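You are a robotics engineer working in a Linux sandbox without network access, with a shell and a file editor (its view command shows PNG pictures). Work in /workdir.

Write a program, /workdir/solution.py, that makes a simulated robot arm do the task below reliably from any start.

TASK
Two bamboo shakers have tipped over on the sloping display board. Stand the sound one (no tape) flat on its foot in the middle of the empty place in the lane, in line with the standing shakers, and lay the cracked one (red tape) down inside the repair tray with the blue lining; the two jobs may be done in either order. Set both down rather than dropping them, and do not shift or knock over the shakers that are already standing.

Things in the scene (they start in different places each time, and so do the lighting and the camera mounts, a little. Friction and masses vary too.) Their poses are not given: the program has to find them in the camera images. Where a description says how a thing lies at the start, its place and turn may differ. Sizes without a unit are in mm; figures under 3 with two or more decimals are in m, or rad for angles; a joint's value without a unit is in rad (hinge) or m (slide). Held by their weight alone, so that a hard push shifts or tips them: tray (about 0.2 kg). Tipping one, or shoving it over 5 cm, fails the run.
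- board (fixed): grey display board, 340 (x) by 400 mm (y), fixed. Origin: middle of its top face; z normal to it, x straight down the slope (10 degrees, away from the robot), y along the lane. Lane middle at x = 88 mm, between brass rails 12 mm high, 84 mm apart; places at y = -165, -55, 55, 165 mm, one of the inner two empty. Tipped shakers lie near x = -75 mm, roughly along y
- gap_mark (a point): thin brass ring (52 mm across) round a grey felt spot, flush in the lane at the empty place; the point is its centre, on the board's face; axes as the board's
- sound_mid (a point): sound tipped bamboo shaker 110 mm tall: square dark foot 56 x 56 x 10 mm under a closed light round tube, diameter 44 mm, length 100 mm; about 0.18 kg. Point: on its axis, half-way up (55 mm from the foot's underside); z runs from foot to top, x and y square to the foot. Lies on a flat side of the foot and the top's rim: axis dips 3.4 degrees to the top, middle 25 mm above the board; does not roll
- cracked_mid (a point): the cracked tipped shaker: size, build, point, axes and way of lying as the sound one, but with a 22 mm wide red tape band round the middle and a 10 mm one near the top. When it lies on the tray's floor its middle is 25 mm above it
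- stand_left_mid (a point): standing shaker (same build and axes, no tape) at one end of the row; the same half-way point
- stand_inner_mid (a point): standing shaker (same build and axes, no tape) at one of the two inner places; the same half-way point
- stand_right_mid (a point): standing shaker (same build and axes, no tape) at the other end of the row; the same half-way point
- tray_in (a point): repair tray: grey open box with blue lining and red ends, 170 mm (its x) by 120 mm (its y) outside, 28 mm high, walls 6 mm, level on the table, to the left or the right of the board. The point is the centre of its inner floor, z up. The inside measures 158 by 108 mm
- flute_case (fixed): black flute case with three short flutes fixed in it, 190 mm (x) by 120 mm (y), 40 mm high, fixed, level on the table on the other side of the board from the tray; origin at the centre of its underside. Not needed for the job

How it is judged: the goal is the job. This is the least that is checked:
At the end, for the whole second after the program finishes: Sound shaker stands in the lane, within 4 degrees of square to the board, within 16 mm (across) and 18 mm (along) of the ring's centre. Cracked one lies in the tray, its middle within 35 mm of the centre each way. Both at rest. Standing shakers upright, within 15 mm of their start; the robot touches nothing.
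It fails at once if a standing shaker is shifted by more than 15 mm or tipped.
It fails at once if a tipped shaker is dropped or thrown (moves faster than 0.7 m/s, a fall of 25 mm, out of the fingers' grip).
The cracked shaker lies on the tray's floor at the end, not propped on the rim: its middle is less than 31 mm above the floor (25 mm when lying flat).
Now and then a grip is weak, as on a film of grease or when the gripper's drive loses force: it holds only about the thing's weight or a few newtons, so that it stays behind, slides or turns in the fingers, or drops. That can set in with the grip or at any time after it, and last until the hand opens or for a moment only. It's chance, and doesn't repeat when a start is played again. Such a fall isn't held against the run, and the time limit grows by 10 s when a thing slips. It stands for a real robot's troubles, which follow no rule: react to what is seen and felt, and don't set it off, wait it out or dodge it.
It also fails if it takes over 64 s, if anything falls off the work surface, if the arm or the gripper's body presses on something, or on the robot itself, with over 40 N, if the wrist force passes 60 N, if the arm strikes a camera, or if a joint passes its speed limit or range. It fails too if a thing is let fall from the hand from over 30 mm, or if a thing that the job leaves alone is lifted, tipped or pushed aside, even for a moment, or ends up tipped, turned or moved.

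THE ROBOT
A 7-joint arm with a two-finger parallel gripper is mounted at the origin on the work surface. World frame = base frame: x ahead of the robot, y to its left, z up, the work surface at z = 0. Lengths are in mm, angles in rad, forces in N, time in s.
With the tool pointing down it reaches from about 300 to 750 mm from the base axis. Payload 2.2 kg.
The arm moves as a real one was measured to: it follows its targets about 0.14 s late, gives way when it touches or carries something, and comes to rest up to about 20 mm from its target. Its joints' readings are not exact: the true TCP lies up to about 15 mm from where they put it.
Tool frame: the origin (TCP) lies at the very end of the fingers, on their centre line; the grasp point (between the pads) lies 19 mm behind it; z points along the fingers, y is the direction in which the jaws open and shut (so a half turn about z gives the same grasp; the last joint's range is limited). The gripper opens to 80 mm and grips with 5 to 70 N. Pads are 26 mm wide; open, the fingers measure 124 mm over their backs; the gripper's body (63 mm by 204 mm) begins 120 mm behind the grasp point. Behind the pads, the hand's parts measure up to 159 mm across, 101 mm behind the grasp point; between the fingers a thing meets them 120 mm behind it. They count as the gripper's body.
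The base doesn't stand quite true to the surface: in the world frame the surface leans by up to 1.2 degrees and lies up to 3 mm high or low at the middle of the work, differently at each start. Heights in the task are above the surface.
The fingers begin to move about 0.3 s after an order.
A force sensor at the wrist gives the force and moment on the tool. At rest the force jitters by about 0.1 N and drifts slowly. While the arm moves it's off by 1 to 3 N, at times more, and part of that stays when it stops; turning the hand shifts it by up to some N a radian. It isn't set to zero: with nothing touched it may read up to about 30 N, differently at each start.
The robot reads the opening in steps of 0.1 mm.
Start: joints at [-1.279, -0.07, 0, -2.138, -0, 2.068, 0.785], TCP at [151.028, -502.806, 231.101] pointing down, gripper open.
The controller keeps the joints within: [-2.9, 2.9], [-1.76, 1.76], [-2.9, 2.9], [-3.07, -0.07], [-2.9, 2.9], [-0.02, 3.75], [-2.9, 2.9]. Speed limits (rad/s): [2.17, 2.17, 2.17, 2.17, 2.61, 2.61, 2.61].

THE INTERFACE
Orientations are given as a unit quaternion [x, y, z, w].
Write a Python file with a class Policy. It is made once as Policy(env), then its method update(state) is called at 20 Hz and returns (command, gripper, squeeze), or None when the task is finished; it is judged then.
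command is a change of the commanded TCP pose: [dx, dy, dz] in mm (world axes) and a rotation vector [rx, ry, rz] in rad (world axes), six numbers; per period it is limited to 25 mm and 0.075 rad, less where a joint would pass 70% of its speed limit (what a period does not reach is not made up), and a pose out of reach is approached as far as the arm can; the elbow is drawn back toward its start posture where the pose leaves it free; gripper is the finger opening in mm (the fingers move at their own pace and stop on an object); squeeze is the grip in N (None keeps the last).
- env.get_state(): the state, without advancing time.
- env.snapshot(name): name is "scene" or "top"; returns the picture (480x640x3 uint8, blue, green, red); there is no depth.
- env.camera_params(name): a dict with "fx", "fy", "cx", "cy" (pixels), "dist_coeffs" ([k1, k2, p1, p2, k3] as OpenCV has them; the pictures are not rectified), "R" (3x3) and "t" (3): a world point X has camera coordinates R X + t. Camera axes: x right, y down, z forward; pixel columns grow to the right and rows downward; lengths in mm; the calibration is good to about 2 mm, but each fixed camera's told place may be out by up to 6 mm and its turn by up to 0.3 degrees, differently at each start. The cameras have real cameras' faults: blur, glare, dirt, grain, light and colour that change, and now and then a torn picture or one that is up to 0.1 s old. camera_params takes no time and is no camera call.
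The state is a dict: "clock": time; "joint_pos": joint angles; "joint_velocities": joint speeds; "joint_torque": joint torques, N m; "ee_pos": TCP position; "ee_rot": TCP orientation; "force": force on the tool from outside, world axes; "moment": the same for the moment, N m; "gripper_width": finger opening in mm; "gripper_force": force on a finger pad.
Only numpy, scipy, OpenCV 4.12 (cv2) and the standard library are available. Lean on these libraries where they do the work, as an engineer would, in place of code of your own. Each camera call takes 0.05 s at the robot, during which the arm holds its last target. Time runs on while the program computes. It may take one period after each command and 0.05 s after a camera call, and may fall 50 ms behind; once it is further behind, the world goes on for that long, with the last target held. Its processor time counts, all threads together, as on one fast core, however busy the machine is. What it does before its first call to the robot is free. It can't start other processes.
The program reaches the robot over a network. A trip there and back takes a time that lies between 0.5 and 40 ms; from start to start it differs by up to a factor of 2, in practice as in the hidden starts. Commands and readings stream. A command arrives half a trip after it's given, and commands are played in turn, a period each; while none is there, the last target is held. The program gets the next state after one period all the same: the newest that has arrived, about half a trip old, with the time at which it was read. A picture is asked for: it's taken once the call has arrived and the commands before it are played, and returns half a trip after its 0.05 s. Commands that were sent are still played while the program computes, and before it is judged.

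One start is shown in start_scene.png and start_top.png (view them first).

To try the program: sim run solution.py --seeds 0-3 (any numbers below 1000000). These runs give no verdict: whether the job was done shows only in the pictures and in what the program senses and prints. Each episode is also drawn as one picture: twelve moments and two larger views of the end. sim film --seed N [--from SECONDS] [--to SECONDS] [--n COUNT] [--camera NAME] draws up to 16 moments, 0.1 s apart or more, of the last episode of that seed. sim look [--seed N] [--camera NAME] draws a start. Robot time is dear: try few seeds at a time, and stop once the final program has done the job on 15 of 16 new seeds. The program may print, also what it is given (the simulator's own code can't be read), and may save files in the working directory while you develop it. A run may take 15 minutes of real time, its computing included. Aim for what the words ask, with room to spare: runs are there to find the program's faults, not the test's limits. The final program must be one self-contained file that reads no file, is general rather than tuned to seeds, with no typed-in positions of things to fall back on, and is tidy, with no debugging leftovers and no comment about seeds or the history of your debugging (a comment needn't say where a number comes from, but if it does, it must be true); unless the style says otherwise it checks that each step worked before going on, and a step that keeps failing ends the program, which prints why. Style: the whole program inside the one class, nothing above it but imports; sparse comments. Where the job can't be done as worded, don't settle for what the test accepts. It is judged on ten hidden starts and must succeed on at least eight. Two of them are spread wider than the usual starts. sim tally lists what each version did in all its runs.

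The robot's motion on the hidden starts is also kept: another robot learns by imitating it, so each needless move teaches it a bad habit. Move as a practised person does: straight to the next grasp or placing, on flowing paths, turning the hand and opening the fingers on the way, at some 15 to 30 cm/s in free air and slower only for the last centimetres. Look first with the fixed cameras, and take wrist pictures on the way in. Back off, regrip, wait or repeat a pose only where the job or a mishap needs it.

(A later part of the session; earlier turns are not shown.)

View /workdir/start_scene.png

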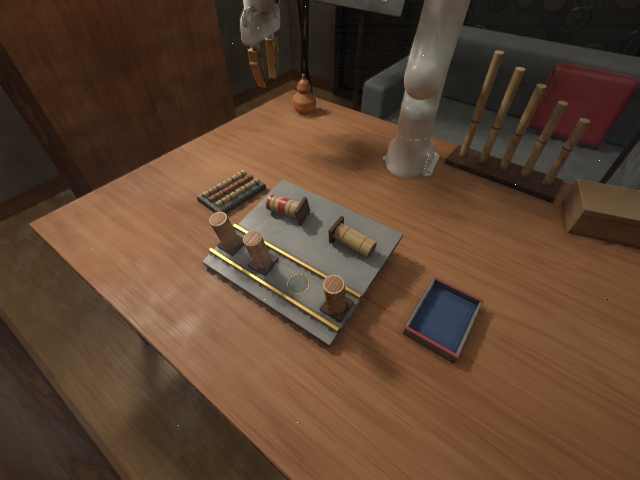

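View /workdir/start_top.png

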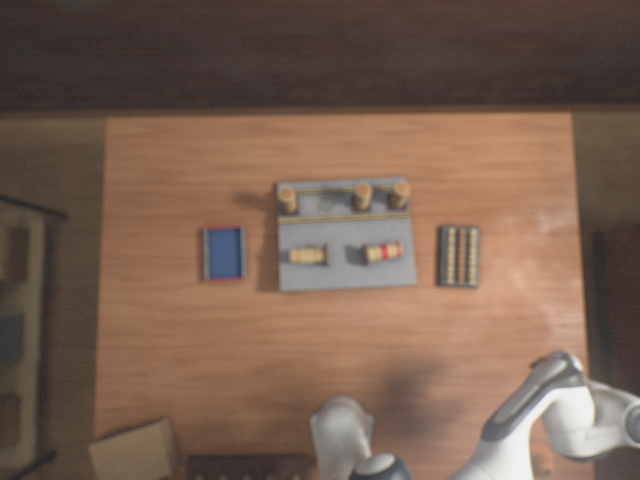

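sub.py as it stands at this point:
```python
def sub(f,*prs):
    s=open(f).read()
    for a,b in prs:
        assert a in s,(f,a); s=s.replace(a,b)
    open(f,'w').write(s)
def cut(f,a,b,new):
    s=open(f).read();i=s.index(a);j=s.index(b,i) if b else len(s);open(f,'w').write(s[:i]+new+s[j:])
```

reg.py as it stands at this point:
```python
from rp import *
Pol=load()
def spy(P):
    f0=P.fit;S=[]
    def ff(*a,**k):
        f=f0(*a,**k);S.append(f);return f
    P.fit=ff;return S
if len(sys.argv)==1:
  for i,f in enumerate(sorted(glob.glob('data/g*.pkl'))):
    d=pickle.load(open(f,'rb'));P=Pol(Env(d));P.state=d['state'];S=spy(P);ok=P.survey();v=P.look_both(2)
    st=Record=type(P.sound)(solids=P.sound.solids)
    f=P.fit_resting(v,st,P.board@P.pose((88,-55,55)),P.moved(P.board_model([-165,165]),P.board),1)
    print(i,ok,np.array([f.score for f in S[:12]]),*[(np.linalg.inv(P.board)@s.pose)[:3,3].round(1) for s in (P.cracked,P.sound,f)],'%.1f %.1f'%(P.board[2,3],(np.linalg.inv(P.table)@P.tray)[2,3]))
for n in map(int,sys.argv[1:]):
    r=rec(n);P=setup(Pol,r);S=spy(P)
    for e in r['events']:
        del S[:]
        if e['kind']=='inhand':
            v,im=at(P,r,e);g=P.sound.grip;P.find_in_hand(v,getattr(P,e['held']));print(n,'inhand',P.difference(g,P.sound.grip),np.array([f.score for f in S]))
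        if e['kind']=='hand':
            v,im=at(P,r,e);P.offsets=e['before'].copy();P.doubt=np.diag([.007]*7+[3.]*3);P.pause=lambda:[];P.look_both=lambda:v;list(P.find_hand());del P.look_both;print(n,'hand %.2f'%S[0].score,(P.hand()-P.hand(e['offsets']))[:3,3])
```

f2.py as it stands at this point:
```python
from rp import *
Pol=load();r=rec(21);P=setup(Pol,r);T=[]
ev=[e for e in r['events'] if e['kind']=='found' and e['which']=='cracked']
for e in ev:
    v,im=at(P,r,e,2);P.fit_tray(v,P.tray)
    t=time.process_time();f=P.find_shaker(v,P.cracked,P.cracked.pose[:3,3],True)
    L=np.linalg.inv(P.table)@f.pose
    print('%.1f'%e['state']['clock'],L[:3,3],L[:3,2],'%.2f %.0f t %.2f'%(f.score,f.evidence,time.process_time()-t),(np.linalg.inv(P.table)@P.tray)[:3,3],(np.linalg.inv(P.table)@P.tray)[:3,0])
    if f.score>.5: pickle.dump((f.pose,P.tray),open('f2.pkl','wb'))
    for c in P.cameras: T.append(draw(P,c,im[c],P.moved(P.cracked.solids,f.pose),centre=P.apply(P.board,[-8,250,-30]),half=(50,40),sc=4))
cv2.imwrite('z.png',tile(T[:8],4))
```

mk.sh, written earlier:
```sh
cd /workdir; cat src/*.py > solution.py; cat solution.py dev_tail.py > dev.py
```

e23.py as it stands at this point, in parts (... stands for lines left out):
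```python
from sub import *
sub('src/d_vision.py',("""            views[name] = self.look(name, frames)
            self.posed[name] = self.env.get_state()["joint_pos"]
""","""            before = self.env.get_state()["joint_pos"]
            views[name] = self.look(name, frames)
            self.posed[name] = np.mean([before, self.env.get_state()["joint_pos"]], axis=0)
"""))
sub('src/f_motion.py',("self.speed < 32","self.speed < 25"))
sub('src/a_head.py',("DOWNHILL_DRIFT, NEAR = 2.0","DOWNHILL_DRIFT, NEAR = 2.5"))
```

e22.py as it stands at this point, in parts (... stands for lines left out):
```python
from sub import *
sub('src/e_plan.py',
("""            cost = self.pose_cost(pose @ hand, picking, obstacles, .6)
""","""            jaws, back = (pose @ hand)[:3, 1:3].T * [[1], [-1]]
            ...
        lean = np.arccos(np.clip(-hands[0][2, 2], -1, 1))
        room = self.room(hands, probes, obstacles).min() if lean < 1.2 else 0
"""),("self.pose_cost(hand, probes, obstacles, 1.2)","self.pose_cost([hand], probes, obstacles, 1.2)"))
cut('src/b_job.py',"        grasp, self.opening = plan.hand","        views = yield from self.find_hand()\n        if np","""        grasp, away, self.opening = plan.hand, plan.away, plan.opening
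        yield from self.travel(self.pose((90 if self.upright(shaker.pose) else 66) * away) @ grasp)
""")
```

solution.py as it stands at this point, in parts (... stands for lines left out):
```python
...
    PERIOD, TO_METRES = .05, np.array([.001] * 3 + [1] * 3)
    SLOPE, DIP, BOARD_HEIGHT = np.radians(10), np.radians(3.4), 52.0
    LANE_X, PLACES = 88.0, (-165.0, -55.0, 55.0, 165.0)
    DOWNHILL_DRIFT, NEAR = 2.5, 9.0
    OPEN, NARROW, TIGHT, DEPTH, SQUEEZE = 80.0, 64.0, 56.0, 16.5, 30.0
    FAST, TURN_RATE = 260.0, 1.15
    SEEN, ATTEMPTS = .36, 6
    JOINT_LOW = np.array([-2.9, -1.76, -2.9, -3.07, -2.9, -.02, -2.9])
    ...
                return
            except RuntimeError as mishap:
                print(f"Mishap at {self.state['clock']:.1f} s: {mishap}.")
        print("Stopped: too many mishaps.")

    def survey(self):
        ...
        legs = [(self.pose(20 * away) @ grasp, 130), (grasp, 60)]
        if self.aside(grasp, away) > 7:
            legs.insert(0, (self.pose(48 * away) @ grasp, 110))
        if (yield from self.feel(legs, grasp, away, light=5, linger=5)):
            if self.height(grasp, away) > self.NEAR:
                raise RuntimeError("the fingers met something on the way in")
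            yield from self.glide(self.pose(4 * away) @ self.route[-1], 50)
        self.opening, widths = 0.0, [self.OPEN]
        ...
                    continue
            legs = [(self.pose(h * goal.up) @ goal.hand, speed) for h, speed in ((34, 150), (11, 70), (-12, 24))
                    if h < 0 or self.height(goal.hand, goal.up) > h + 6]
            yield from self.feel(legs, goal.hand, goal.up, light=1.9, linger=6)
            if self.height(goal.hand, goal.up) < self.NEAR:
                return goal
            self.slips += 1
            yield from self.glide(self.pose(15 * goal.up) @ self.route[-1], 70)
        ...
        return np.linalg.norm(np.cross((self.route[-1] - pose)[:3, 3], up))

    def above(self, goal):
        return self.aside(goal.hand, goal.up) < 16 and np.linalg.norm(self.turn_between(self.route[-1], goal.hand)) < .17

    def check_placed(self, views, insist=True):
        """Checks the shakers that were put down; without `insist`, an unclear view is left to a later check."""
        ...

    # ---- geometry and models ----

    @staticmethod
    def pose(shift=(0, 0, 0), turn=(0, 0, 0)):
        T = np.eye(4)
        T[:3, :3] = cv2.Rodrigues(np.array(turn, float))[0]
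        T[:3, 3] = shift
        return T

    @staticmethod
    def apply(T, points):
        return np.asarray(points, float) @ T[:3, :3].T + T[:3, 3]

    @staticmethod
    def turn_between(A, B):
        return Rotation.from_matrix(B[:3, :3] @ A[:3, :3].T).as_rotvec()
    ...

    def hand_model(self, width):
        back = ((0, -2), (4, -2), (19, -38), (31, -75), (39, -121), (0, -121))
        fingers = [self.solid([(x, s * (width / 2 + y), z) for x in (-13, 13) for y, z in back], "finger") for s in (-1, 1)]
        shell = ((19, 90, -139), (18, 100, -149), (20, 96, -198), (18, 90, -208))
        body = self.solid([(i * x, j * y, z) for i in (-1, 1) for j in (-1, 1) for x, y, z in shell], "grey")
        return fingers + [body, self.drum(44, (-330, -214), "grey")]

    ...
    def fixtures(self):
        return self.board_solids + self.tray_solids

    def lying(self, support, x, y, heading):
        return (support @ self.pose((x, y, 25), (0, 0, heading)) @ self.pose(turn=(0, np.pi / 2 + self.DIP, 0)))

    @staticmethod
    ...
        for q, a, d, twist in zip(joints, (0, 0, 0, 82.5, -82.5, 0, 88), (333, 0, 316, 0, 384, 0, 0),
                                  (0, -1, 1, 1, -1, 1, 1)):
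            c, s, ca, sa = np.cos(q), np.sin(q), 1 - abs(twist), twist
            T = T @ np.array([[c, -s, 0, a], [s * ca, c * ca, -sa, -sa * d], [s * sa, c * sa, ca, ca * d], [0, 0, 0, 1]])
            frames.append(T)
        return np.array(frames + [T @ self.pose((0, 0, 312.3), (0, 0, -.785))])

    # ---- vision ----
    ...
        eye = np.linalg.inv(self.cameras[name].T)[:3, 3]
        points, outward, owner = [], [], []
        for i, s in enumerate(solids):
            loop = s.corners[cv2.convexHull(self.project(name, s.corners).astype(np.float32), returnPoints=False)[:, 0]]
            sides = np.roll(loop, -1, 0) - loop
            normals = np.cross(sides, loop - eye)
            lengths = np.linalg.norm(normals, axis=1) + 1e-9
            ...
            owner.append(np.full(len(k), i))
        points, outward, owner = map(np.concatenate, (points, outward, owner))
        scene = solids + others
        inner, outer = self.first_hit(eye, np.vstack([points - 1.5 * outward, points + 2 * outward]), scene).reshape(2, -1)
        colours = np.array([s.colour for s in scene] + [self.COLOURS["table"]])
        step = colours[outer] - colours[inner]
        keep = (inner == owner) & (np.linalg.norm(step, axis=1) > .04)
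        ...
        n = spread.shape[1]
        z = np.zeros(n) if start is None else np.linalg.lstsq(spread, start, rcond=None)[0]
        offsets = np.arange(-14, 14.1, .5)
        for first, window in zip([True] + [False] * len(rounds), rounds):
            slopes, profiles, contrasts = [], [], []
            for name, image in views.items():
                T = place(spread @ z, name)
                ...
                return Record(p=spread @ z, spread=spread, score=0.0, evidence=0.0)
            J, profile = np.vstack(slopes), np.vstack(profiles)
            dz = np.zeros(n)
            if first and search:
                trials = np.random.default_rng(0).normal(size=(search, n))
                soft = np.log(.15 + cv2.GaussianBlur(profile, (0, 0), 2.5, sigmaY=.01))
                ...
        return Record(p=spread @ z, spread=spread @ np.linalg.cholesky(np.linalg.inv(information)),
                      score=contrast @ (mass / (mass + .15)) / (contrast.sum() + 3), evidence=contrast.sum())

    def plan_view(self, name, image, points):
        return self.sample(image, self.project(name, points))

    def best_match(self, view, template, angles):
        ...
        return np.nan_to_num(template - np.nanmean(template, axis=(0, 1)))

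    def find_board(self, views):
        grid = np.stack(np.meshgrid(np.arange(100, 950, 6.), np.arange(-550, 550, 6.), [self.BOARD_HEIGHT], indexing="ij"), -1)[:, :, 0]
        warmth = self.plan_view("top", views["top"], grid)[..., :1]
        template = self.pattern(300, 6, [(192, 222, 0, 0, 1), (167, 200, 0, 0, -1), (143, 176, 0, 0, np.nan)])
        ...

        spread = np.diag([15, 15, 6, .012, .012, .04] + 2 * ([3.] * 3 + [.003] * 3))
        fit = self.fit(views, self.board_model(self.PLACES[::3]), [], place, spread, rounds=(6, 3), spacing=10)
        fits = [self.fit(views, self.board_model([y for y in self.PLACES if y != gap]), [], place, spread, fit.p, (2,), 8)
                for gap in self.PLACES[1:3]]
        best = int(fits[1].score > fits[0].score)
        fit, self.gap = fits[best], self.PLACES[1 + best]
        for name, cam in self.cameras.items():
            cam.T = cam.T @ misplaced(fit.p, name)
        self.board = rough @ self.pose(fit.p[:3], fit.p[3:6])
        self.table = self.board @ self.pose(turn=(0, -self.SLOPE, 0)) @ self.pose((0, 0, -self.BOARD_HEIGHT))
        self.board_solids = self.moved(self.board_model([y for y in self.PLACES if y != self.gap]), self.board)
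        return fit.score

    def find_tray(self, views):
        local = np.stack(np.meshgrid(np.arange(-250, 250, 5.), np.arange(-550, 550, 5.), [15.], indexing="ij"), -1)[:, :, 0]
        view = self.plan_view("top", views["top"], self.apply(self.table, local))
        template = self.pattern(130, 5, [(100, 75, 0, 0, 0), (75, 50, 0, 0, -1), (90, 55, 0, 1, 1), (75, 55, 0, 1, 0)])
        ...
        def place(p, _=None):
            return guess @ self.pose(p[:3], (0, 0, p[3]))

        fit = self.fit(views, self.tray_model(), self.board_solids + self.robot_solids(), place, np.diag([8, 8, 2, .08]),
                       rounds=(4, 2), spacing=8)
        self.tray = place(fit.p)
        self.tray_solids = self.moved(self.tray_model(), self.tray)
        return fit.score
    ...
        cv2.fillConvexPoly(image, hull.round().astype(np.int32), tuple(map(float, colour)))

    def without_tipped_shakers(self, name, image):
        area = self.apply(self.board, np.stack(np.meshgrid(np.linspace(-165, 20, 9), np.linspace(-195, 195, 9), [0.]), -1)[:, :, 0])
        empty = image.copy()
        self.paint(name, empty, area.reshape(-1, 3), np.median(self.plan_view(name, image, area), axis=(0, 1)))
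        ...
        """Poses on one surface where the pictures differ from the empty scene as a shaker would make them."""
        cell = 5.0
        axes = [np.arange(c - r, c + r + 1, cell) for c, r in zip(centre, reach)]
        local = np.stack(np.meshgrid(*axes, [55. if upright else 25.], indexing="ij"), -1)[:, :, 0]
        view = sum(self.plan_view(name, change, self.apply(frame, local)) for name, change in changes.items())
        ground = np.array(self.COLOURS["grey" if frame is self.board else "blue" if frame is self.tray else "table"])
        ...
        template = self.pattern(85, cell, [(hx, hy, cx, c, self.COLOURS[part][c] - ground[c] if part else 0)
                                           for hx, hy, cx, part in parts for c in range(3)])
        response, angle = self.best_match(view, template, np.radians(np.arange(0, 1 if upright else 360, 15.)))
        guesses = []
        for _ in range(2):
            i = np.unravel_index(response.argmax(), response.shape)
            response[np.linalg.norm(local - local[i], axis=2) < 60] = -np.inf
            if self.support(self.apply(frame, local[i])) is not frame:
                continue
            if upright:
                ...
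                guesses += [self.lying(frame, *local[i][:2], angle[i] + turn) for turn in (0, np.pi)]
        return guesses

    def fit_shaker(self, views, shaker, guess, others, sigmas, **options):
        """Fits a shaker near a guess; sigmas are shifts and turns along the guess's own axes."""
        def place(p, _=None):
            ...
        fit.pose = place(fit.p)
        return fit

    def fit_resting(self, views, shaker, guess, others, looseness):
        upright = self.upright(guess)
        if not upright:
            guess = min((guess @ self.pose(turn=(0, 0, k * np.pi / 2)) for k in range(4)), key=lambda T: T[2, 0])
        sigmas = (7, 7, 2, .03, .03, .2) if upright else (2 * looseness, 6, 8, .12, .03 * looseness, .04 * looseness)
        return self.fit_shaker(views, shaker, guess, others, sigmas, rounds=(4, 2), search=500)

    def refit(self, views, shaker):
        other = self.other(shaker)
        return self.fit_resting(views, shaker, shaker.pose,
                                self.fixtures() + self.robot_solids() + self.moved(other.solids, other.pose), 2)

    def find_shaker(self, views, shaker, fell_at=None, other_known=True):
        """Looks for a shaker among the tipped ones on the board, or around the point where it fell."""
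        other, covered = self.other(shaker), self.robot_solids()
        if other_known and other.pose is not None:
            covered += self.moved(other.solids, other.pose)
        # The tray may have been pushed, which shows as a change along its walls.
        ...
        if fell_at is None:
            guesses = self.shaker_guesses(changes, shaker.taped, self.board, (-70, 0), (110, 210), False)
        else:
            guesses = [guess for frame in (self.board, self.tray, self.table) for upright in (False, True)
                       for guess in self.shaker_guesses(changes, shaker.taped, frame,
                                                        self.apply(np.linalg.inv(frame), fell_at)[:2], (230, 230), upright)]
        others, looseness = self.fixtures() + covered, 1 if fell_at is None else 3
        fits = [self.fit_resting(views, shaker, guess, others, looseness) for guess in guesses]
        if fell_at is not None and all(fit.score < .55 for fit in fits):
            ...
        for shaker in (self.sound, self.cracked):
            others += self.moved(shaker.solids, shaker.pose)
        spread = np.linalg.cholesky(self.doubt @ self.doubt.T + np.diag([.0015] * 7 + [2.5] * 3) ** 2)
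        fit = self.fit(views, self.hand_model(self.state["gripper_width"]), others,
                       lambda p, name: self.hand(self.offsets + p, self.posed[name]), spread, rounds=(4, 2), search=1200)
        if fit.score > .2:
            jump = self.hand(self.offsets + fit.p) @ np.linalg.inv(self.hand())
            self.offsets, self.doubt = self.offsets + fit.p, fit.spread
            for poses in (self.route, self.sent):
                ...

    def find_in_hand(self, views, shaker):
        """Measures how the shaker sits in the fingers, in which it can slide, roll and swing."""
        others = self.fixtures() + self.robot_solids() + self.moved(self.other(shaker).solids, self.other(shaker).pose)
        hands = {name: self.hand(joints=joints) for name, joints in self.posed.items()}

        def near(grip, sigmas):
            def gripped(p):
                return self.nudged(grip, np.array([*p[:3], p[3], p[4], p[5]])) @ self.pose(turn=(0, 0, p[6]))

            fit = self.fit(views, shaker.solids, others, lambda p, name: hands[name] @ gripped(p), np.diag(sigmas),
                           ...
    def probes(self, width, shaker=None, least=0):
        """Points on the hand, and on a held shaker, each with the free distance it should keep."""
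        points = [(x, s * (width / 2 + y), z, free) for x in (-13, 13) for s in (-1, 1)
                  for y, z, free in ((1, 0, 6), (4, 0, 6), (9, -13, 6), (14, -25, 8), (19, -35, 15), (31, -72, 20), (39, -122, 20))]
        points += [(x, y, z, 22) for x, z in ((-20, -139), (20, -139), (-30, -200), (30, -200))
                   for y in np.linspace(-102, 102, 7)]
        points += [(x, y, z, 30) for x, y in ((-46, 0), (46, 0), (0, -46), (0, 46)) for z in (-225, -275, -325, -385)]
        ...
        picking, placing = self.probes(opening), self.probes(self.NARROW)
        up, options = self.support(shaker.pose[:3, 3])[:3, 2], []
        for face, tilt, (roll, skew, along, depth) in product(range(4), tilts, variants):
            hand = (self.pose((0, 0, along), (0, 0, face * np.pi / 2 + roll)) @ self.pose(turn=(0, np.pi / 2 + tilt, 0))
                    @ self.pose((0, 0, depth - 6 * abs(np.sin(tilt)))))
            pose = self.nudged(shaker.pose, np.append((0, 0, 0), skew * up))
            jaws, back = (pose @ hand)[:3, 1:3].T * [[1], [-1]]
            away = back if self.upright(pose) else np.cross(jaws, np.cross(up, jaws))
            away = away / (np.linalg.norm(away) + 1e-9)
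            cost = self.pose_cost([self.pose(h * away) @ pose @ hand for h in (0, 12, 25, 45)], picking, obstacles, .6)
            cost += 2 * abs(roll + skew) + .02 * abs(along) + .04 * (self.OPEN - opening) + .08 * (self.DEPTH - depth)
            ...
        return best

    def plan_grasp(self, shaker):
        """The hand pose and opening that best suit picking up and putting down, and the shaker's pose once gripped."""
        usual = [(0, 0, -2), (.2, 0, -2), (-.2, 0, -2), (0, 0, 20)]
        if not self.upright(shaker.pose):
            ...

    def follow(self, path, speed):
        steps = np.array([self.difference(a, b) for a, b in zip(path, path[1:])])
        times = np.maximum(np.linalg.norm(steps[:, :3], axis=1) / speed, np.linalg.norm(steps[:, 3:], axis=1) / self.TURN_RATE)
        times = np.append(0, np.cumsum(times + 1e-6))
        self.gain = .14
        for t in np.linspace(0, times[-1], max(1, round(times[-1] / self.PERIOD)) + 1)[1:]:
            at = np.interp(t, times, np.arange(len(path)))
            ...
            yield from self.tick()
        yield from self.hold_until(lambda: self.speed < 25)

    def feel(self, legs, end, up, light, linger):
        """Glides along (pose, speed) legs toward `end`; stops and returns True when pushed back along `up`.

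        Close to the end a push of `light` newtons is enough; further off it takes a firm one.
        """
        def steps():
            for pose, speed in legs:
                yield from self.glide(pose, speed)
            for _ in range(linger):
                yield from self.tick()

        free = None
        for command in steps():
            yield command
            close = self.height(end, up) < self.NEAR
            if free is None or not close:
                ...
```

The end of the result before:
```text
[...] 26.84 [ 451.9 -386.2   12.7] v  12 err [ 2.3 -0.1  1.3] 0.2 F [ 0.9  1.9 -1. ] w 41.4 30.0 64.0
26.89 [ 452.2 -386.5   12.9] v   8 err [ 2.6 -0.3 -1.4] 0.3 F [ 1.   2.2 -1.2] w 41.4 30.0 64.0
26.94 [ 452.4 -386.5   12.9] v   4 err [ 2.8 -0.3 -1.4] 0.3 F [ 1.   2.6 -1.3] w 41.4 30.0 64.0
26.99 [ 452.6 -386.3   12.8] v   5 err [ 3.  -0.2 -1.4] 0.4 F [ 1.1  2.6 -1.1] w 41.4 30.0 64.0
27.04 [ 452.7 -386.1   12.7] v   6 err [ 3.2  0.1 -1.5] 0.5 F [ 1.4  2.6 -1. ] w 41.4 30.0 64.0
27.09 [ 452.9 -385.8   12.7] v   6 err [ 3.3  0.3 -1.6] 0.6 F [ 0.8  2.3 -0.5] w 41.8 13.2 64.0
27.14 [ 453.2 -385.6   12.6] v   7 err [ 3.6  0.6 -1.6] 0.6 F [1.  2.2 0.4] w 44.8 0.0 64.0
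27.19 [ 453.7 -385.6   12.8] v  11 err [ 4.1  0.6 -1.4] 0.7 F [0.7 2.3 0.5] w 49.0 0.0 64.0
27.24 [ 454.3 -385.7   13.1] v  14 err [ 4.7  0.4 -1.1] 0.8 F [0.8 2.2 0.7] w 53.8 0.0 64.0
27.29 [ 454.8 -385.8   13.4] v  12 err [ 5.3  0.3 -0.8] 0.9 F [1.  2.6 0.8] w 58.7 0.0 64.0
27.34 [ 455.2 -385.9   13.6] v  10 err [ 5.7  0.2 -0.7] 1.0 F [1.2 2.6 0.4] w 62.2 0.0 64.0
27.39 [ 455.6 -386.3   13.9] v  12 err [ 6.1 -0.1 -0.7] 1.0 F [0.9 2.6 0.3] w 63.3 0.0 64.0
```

```bash
cd /workdir && cat > e24.py <<'EOF'
from sub import *
sub('src/a_head.py',
("""    DOWNHILL_DRIFT, NEAR = 2.5, 9.0
    OPEN, NARROW, TIGHT, DEPTH, SQUEEZE = 80.0, 64.0, 56.0, 16.5, 30.0
""","""    # A shaker ends up a little downhill of where it is aimed.
    DOWNHILL_DRIFT = 2.5
    OPEN, NARROW, TIGHT = 80.0, 64.0, 56.0
    DEPTH, SQUEEZE = 16.5, 30.0
"""))
sub('src/b_job.py',
("""        if (yield from self.feel(legs, grasp, away, light=5, linger=5)):
            if self.height(grasp, away) > self.NEAR:
""","""        if (yield from self.feel(legs, grasp, away, near=9, light=5)):
            if self.height(grasp, away) > 9:
"""),
("""            yield from self.feel(legs, goal.hand, goal.up, light=1.9, linger=6)
            if self.height(goal.hand, goal.up) < self.NEAR:
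""","""            # A touch higher up than this is on a rail or on the tray's rim.
            near = 9 if goal.in_lane else 14
            yield from self.feel(legs, goal.hand, goal.up, near, light=1.9)
            if self.height(goal.hand, goal.up) < near:
"""),
("""        print("Stopped: too many mishaps.")""","""        print(f"Stopped: the job is not done after {self.ATTEMPTS} attempts, for the reasons above.")"""),
("""        return self.aside(goal.hand, goal.up) < 16 and np.linalg.norm(self.turn_between(self.route[-1], goal.hand)) < .17
""","""        turn = np.linalg.norm(self.turn_between(self.route[-1], goal.hand))
        return self.aside(goal.hand, goal.up) < 16 and turn < .17
"""))
sub('src/f_motion.py',("def feel(self, legs, end, up, light, linger):","def feel(self, legs, end, up, near, light):"),
("Close to the end a push","Within `near` of the end a push"),("range(linger)","range(6)"),("< self.NEAR","< near"),
("""        times = np.maximum(np.linalg.norm(steps[:, :3], axis=1) / speed, np.linalg.norm(steps[:, 3:], axis=1) / self.TURN_RATE)
        times = np.append(0, np.cumsum(times + 1e-6))
""","""        shifts, turns = np.linalg.norm(steps.reshape(-1, 2, 3), axis=2).T
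        times = np.append(0, np.cumsum(np.maximum(shifts / speed, turns / self.TURN_RATE) + 1e-6))
"""))
cut('src/d_vision.py','    def fit_shaker(','    def refit(','''    def fit_resting(self, views, shaker, guess, others, looseness):
        """Fits a standing or lying shaker near a guess."""
        if self.upright(guess):
            sigmas = (7, 7, 2, .03, .03, .2)
        else:
            guess = min((guess @ self.pose(turn=(0, 0, k * np.pi / 2)) for k in range(4)), key=lambda T: T[2, 0])
            sigmas = (2 * looseness, 6, 8, .12, .03 * looseness, .04 * looseness)

        def place(p, _=None):
            return guess @ self.pose(p[:3], p[3:])

        fit = self.fit(views, shaker.solids, others, place, np.diag(sigmas), rounds=(4, 2), search=500)
        fit.pose = place(fit.p)
        return fit

''')
sub('src/d_vision.py',("np.array([*p[:3], p[3], p[4], p[5]])","p[:6]"),
("""    def plan_view(self, name, image, points):
""","""    @staticmethod
    def grid(xs, ys, z):
        return np.stack(np.meshgrid(xs, ys, [float(z)], indexing="ij"), -1)[:, :, 0]

    def plan_view(self, name, image, points):
"""),
("""np.stack(np.meshgrid(np.arange(100, 950, 6.), np.arange(-550, 550, 6.), [self.BOARD_HEIGHT], indexing="ij"), -1)[:, :, 0]""","self.grid(np.arange(100, 950, 6), np.arange(-550, 550, 6), self.BOARD_HEIGHT)"),
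("""np.stack(np.meshgrid(np.arange(-250, 250, 5.), np.arange(-550, 550, 5.), [15.], indexing="ij"), -1)[:, :, 0]""","self.grid(np.arange(-250, 250, 5), np.arange(-550, 550, 5), 15)"),
("""np.stack(np.meshgrid(np.linspace(-165, 20, 9), np.linspace(-195, 195, 9), [0.]), -1)[:, :, 0]""","self.grid(np.linspace(-165, 20, 9), np.linspace(-195, 195, 9), 0)"),
("""np.stack(np.meshgrid(*axes, [55. if upright else 25.], indexing="ij"), -1)[:, :, 0]""","self.grid(*axes, 55 if upright else 25)"),
("""        inner, outer = self.first_hit(eye, np.vstack([points - 1.5 * outward, points + 2 * outward]), scene).reshape(2, -1)
""","""        either_side = np.vstack([points - 1.5 * outward, points + 2 * outward])
        inner, outer = self.first_hit(eye, either_side, scene).reshape(2, -1)
"""),
("""            loop = s.corners[cv2.convexHull(self.project(name, s.corners).astype(np.float32), returnPoints=False)[:, 0]]
""","""            hull = cv2.convexHull(self.project(name, s.corners).astype(np.float32), returnPoints=False)
            loop = s.corners[hull[:, 0]]
"""),
("""        for first, window in zip([True] + [False] * len(rounds), rounds):
""","""        for round_number, window in enumerate(rounds):
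"""),("if first and search:","if search and round_number == 0:"),
("""        fits = [self.fit(views, self.board_model([y for y in self.PLACES if y != gap]), [], place, spread, fit.p, (2,), 8)
                for gap in self.PLACES[1:3]]
""","""        models = [self.board_model([y for y in self.PLACES if y != gap]) for gap in self.PLACES[1:3]]
        fits = [self.fit(views, model, [], place, spread, fit.p, rounds=(2,), spacing=8) for model in models]
"""),
("self.moved(self.board_model([y for y in self.PLACES if y != self.gap]), self.board)","self.moved(models[best], self.board)"),
("""        fit = self.fit(views, self.tray_model(), self.board_solids + self.robot_solids(), place, np.diag([8, 8, 2, .08]),
                       rounds=(4, 2), spacing=8)
""","""        others = self.board_solids + self.robot_solids()
        fit = self.fit(views, self.tray_model(), others, place, np.diag([8, 8, 2, .08]), rounds=(4, 2), spacing=8)
"""),
("""            guesses = [guess for frame in (self.board, self.tray, self.table) for upright in (False, True)
                       for guess in self.shaker_guesses(changes, shaker.taped, frame,
                                                        self.apply(np.linalg.inv(frame), fell_at)[:2], (230, 230), upright)]
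""","""            guesses = []
            for frame, upright in product((self.board, self.tray, self.table), (False, True)):
                centre = self.apply(np.linalg.inv(frame), fell_at)[:2]
                guesses += self.shaker_guesses(changes, shaker.taped, frame, centre, (230, 230), upright)
"""),
("""        fit = self.fit(views, self.hand_model(self.state["gripper_width"]), others,
                       lambda p, name: self.hand(self.offsets + p, self.posed[name]), spread, rounds=(4, 2), search=1200)
""","""        fit = self.fit(views, self.hand_model(self.state["gripper_width"]), others,
                       lambda p, name: self.hand(self.offsets + p, self.posed[name]),
                       spread, rounds=(4, 2), search=1200)
"""),
("""        others = self.fixtures() + self.robot_solids() + self.moved(self.other(shaker).solids, self.other(shaker).pose)
""","""        others = self.surroundings(shaker)
"""),
("""        other = self.other(shaker)
        return self.fit_resting(views, shaker, shaker.pose,
                                self.fixtures() + self.robot_solids() + self.moved(other.solids, other.pose), 2)
""","""        return self.fit_resting(views, shaker, shaker.pose, self.surroundings(shaker), 2)
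"""))
sub('src/c_geom.py',("""    def lying(self""","""    def surroundings(self, shaker):
        other = self.other(shaker)
        return self.fixtures() + self.robot_solids() + self.moved(other.solids, other.pose)

    def lying(self"""),
("return (support @ self.pose((x, y, 25), (0, 0, heading)) @ self.pose(turn=(0, np.pi / 2 + self.DIP, 0)))","return support @ self.pose((x, y, 25), (0, 0, heading)) @ self.pose(turn=(0, np.pi / 2 + self.DIP, 0))"),
("""        fingers = [self.solid([(x, s * (width / 2 + y), z) for x in (-13, 13) for y, z in back], "finger") for s in (-1, 1)]
""","""        fingers = [self.solid([(x, s * (width / 2 + y), z) for x in (-13, 13) for y, z in back], "finger")
                   for s in (-1, 1)]
"""),
("""            T = T @ np.array([[c, -s, 0, a], [s * ca, c * ca, -sa, -sa * d], [s * sa, c * sa, ca, ca * d], [0, 0, 0, 1]])
""","""            T = T @ np.array([[c, -s, 0, a], [s * ca, c * ca, -sa, -sa * d],
                              [s * sa, c * sa, ca, ca * d], [0, 0, 0, 1]])
"""))
sub('src/e_plan.py',
("""                  for y, z, free in ((1, 0, 6), (4, 0, 6), (9, -13, 6), (14, -25, 8), (19, -35, 15), (31, -72, 20), (39, -122, 20))]""",
"""                  for y, z, free in ((1, 0, 6), (4, 0, 6), (9, -13, 6), (14, -25, 8),
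                                     (19, -35, 15), (31, -72, 20), (39, -122, 20))]"""),
("""            hand = (self.pose((0, 0, along), (0, 0, face * np.pi / 2 + roll)) @ self.pose(turn=(0, np.pi / 2 + tilt, 0))
                    @ self.pose((0, 0, depth - 6 * abs(np.sin(tilt)))))
""","""            hand = (self.pose((0, 0, along), (0, 0, face * np.pi / 2 + roll))
                    @ self.pose(turn=(0, np.pi / 2 + tilt, 0)) @ self.pose((0, 0, depth - 6 * abs(np.sin(tilt)))))
"""),
("""            jaws, back = (pose @ hand)[:3, 1:3].T * [[1], [-1]]
            away = back if self.upright(pose) else np.cross(jaws, np.cross(up, jaws))
""","""            _, jaws, fingers = (pose @ hand)[:3, :3].T
            away = -fingers if self.upright(pose) else up - (up @ jaws) * jaws
"""),
('"""The hand pose and opening that best suit picking up and putting down, and the shaker\'s pose once gripped."""','"""The grasp that best suits both picking up and putting down; a narrower one if the shaker is hemmed in."""'))
EOF
python3 e24.py; sh mk.sh; awk 'length>120{print FILENAME":"FNR": "length": "$0}' solution.py; wc -l solution.py; python3 -m pyflakes solution.py 2>&1 | head; OMP_NUM_THREADS=1 python3 reg.py | tail -22;  OMP_NUM_THREADS=1 python3 t8.py | grep -c sound; OMP_NUM_THREADS=1 python3 f2.py | head -3; cat src/b_job.py
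```

```text
solution.py:698: 121:         places += [(self.lying(self.board, x, y, heading), self.board, 55, False) for heading in (np.pi / 2, -np.pi / 2)]
solution.py:700: 121:         return [Record(pose=pose @ q, up=ground[:3, 2], hover=hover, final=final, in_lane=final and shaker is self.sound,
960 solution.py
0 True [0.73 0.68 0.74 0.71 0.76 0.59 0.48 0.45 0.76 0.58 0.3  0.2 ] [-74.4 -85.6  25.8] [-74.7  84.5  25.2] [ 87.8 -54.1  55.5] 57.8 8.2
1 True [0.74 0.69 0.75 0.71 0.77 0.54 0.39 0.39 0.72 0.54 0.37 0.25] [-75.2 -94.4  26. ] [-74.8  93.6  26.3] [ 87.2 -55.   55. ] 49.4 7.8
2 True [0.74 0.69 0.75 0.74 0.74 0.55 0.46 0.46 0.74 0.58 0.33 0.24] [ -74.8 -104.9   25.1] [-75.   87.9  25. ] [ 88.6 -54.   55.4] 50.2 5.2
3 True [0.74 0.69 0.75 0.72 0.76 0.56 0.5  0.47 0.76 0.6  0.39 0.28] [-75.1 -84.4  25.7] [-74.8  94.4  25.4] [ 87.8 -54.5  55.2] 51.5 8.1
4 True [0.73 0.67 0.74 0.68 0.76 0.52 0.42 0.56 0.56 0.77 0.4  0.34] [-75.9  98.6  25.8] [-75.5 -94.4  25.8] [ 88.1 -56.5  55.3] 53.9 6.9
5 True [0.74 0.69 0.74 0.76 0.75 0.59 0.48 0.45 0.73 0.57 0.37 0.26] [-75.4 -96.9  25.2] [-75.   87.8  24.8] [ 88.1 -54.7  55.8] 53.9 6.4
6 True [0.72 0.67 0.73 0.72 0.74 0.55 0.4  0.51 0.56 0.72 0.45 0.34] [-75.  106.1  25.9] [ -75.2 -102.1   25.9] [ 87.4 -54.4  54.5] 55.2 6.4
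7 True [0.7  0.66 0.72 0.73 0.71 0.55 0.54 0.5  0.75 0.6  0.35 0.27] [-75.5 -99.1  26.3] [-75.3  92.1  25.5] [ 87.3 -55.   54.7] 51.2 5.9
8 True [0.7  0.65 0.7  0.76 0.77 0.57 0.57 0.45 0.79 0.58 0.38 0.31] [-74.7 -96.3  25.7] [-75.1  98.2  25.2] [ 87.9 -54.9  55.7] 56.0 7.8
9 True [0.73 0.68 0.73 0.7  0.75 0.63 0.44 0.42 0.68 0.5  0.2  0.17] [ -74.9 -106.1   26.4] [-75.   91.5  25.6] [ 87.7 -53.8  55.3] 50.2 7.0
10 True [0.74 0.69 0.75 0.73 0.76 0.53 0.55 0.39 0.79 0.59 0.38 0.28] [ -75.2 -102.6   25.9] [-75.2  88.3  25.3] [ 87.3 -55.3  55.1] 53.3 8.2
11 True [0.72 0.68 0.73 0.74 0.77 0.52 0.54 0.43 0.78 0.6  0.41 0.31] [ -74.9 -101.6   25.6] [-74.7  94.3  25.1] [ 88.  -56.1  56. ] 54.5 5.8
12 True [0.74 0.68 0.75 0.66 0.75 0.53 0.39 0.47 0.54 0.73 0.35 0.29] [-75.5  95.9  24.3] [ -74.7 -100.4   26. ] [ 87.6 -54.3  55.1] 52.1 5.5
13 True [0.74 0.68 0.74 0.74 0.78 0.6  0.53 0.44 0.76 0.58 0.37 0.32] [-74.3  83.5  25.3] [-74.5 -80.8  25.1] [ 88.6 -55.2  56.2] 56.3 4.1
14 True [0.7  0.66 0.7  0.75 0.65 0.47 0.34 0.34 0.39 0.5  0.22 0.32] [-75.1  95.   25.2] [-72.2 -93.6  26.5] [ 86.7 -55.6  54.2] 48.8 4.3
15 True [0.7  0.65 0.71 0.67 0.76 0.54 0.43 0.51 0.56 0.74 0.36 0.36] [-74.3  98.3  26. ] [ -74.3 -104.    26.1] [ 88.8 -54.5  55.6] 52.8 4.3
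16 True [0.68 0.63 0.69 0.7  0.69 0.54 0.43 0.39 0.64 0.52 0.2  0.27] [ -75.3 -108.5   25.1] [-74.9  83.5  24. ] [ 88.1 -54.3  55.8] 55.6 4.4
17 True [0.75 0.69 0.75 0.74 0.78 0.57 0.44 0.46 0.74 0.56 0.28 0.26] [-75.4  93.4  25.6] [-74.9 -86.6  25.8] [ 88.6 -53.7  56.2] 54.5 5.8
18 True [0.68 0.64 0.69 0.77 0.75 0.57 0.38 0.45 0.51 0.73 0.32 0.28] [-72.9 102.8  27.5] [-72.9 -95.2  27.5] [ 87.8 -54.6  55.4] 57.1 10.3
19
19.1 [-13.1  251.03  23.49] [ 0.93  0.36 -0.03] 0.52 171 t 0.49 [-55.55 341.55   6.97] [0.98 0.18 0.  ]
22.0 [-17.03 250.61  19.61] [ 0.93  0.35 -0.05] 0.61 92 t 0.40 [-57.55 342.34   5.25] [ 0.98  0.18 -0.  ]
25.9 [-13.29 251.29  24.15] [ 0.94  0.35 -0.04] 0.53 168 t 0.46 [-57.31 341.9    4.93] [ 0.98  0.18 -0.  ]
    # ---- the job ----

    def run(self):
        self.start_motion()
        if not any(self.survey() for _ in range(3)):
            print("Stopped: the board, the tray and the two tipped shakers could not all be found.")
            return
        for mishaps in range(self.ATTEMPTS):
            try:
                if mishaps and not self.held:
                    yield from self.recover()
                while shaker := self.held or next((s for s in (self.sound, self.cracked) if not s.placed), None):
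                    if not self.held:
                        yield from self.pick(shaker)
                    goal = yield from self.put_down(shaker)
                    yield from self.let_go(shaker, goal)
                if not (self.sound.confirmed and self.cracked.confirmed):
                    yield from self.pause()
                    self.check_placed(self.look_both())
                print("Done: the sound shaker stands in the lane and the cracked one lies in the tray.")
                return
            except RuntimeError as mishap:
                print(f"Mishap at {self.state['clock']:.1f} s: {mishap}.")
        print(f"Stopped: the job is not done after {self.ATTEMPTS} attempts, for the reasons above.")

    def survey(self):
        views = self.look_both(frames=2)
        if self.find_board(views) < self.SEEN or self.find_tray(views) < self.SEEN:
            return False
        self.empty = {name: self.without_tipped_shakers(name, image) for name, image in views.items()}
        self.first_tray, self.sound.pose = self.tray_solids, None
        for shaker in (self.cracked, self.sound):
            fit = self.find_shaker(views, shaker)
            if fit.score < self.SEEN:
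                return False
            shaker.pose = shaker.first_pose = fit.pose
        return True

    def pick(self, shaker):
        plan = self.plan_grasp(shaker)
        grasp, away, self.opening = plan.hand, plan.away, plan.opening
        yield from self.travel(self.pose((90 if self.upright(shaker.pose) else 66) * away) @ grasp)
        views = yield from self.find_hand()
        if np.linalg.norm((self.hand() - self.route[-1])[:3, 3]) > 35:
            yield from self.halt()
            raise RuntimeError(f"the hand cannot reach the {shaker.name} shaker")
        self.check_placed(views, insist=False)
        legs = [(self.pose(20 * away) @ grasp, 130), (grasp, 60)]
        if self.aside(grasp, away) > 7:
            legs.insert(0, (self.pose(48 * away) @ grasp, 110))
        if (yield from self.feel(legs, grasp, away, near=9, light=5)):
            if self.height(grasp, away) > 9:
                raise RuntimeError("the fingers met something on the way in")
            yield from self.glide(self.pose(4 * away) @ self.route[-1], 50)
        self.opening, widths = 0.0, [self.OPEN]
        while len(widths) < 40 and (widths[-1] > min(60, plan.opening - 4) or abs(widths[-1] - widths[-2]) > .4):
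            yield from self.tick()
            widths.append(self.state["gripper_width"])
        if not 36 < widths[-1] < 50:
            raise RuntimeError(f"the fingers closed to {widths[-1]:.0f} mm, not on the tube")
        shaker.grip = np.linalg.inv(self.hand()) @ plan.pose
        shaker.grip[1, 3] = 0
        self.held, self.slips = shaker, 0

    def put_down(self, shaker):
        """Carries the held shaker to its goal and lowers it until it rests there."""
        watch_grip = shaker is self.sound
        goal = self.plan_placing(shaker)
        for _ in range(6):
            if not self.above(goal):
                for command in self.carry(shaker, goal):
                    yield command
                    # A slipping foot could catch on the rail: see where it is before going on.
                    if watch_grip and self.slips > 3:
                        watch_grip = False
                        break
            if shaker is self.sound or self.slips:
                views = yield from self.find_hand()
                self.find_in_hand(views, shaker)
                goal = self.plan_placing(shaker)
                if not self.above(goal):
                    continue
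            legs = [(self.pose(h * goal.up) @ goal.hand, speed) for h, speed in ((34, 150), (11, 70), (-12, 24))
                    if h < 0 or self.height(goal.hand, goal.up) > h + 6]
            # A touch higher up than this is on a rail or on the tray's rim.
            near = 9 if goal.in_lane else 14
            yield from self.feel(legs, goal.hand, goal.up, near, light=1.9)
            if self.height(goal.hand, goal.up) < near:
                return goal
            self.slips += 1
            yield from self.glide(self.pose(15 * goal.up) @ self.route[-1], 70)
        raise RuntimeError(f"the {shaker.name} shaker would not go down into place")

    def carry(self, shaker, goal):
        middle = (self.route[-1] @ shaker.grip)[:3, 3]
        ground = self.support(middle)
        rise = (80 if self.upright(shaker.pose) else 65) - (middle - ground[:3, 3]) @ ground[:3, 2]
        if rise > 0:
            yield from self.glide(self.pose(rise * ground[:3, 2]) @ self.route[-1], 170)
        yield from self.travel(self.pose(goal.hover * goal.up) @ goal.hand)

    def let_go(self, shaker, goal):
        self.held, self.opening = None, goal.opening
        shaker.placed, shaker.confirmed = goal.final, False
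        if not (yield from self.hold_until(lambda: self.state["gripper_width"] > 45)):
            raise RuntimeError("the fingers did not open")
        if self.upright(goal.pose):
            yield from self.glide(self.route[-1] @ self.pose((0, 0, -95)), 200)
        else:
            yield from self.glide(self.pose(70 * goal.up) @ self.route[-1], 170)
        if not goal.final:
            raise RuntimeError(f"the {shaker.name} shaker had to be put down for a new grip")

    def aside(self, pose, up):
        return np.linalg.norm(np.cross((self.route[-1] - pose)[:3, 3], up))

    def above(self, goal):
        turn = np.linalg.norm(self.turn_between(self.route[-1], goal.hand))
        return self.aside(goal.hand, goal.up) < 16 and turn < .17

    def check_placed(self, views, insist=True):
        """Checks the shakers that were put down; without `insist`, an unclear view is left to a later check."""
        for shaker in (self.sound, self.cracked):
            if shaker.placed and not shaker.confirmed:
                fit = self.refit(views, shaker)
                if fit.score < self.SEEN and not insist:
                    continue
                if fit.score < self.SEEN or not self.is_placed(shaker, fit.pose):
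                    shaker.placed = False
                    raise RuntimeError(f"the {shaker.name} shaker is not seen in its place")
                shaker.pose, shaker.confirmed = fit.pose, insist

    def is_placed(self, shaker, pose):
        if shaker is self.sound:
            local = np.linalg.inv(self.board) @ pose
            return local[2, 2] > np.cos(.07) and (abs(local[:3, 3] - (self.LANE_X, self.gap, 55)) < (11, 11, 7)).all()
        local = np.linalg.inv(self.tray) @ pose
        return abs(local[2, 2]) < .17 and (abs(local[:3, 3] - (0, 0, 25)) < (28, 28, 8)).all()

    def recover(self):
        """Opens and raises the hand and finds both shakers again, moving out of the cameras' way if need be."""
        self.opening = max(self.NARROW, self.state["gripper_width"])
        yield from self.hold_until(lambda: self.state["gripper_width"] > 45)
        yield from self.glide(self.pose((0, 0, np.clip(180 - self.route[-1][2, 3], 0, 70))) @ self.route[-1], 170)
        yield from self.pause()
        if self.find_again(score=.5, evidence=70):
            return
        x, y, _ = next(s for s in (self.sound, self.cracked) if not s.placed).pose[:3, 3]
        bearing = max(np.arctan2(y, x) - .75, -1.3) - np.arctan2(self.route[-1][1, 3], self.route[-1][0, 3])
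        lookout = self.pose(turn=(0, 0, bearing)) @ self.route[-1]
        lookout[2, 3] = max(lookout[2, 3], 230)
        yield from self.travel(lookout)
        yield from self.pause()
        if not self.find_again(score=self.SEEN, evidence=0):
            raise RuntimeError("a shaker cannot be found")

    def find_again(self, score, evidence):
        """Finds the shakers that are not in place, if the pictures are clear enough; the others are checked later."""
        views = self.look_both(frames=2)
        self.fit_tray(views, self.tray)
        self.sound.confirmed = self.cracked.confirmed = False
        stayed = [(self.refit(views, s), s) for s in (self.sound, self.cracked) if not s.placed]
        for fit, shaker in sorted(stayed, key=lambda pair: -pair[0].score):
            other_known = len(stayed) == 1 or fit.score < max(f.score for f, _ in stayed)
            if other_known or fit.score < .6:
                fit = max(fit, self.find_shaker(views, shaker, shaker.pose[:3, 3], other_known), key=lambda f: f.score)
            if fit.score < score or fit.evidence < evidence:
                return False
            shaker.pose = fit.pose
            shaker.placed = shaker.confirmed = self.is_placed(shaker, fit.pose)
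        return True

    def other(self, shaker):
        return self.cracked if shaker is self.sound else self.sound
```

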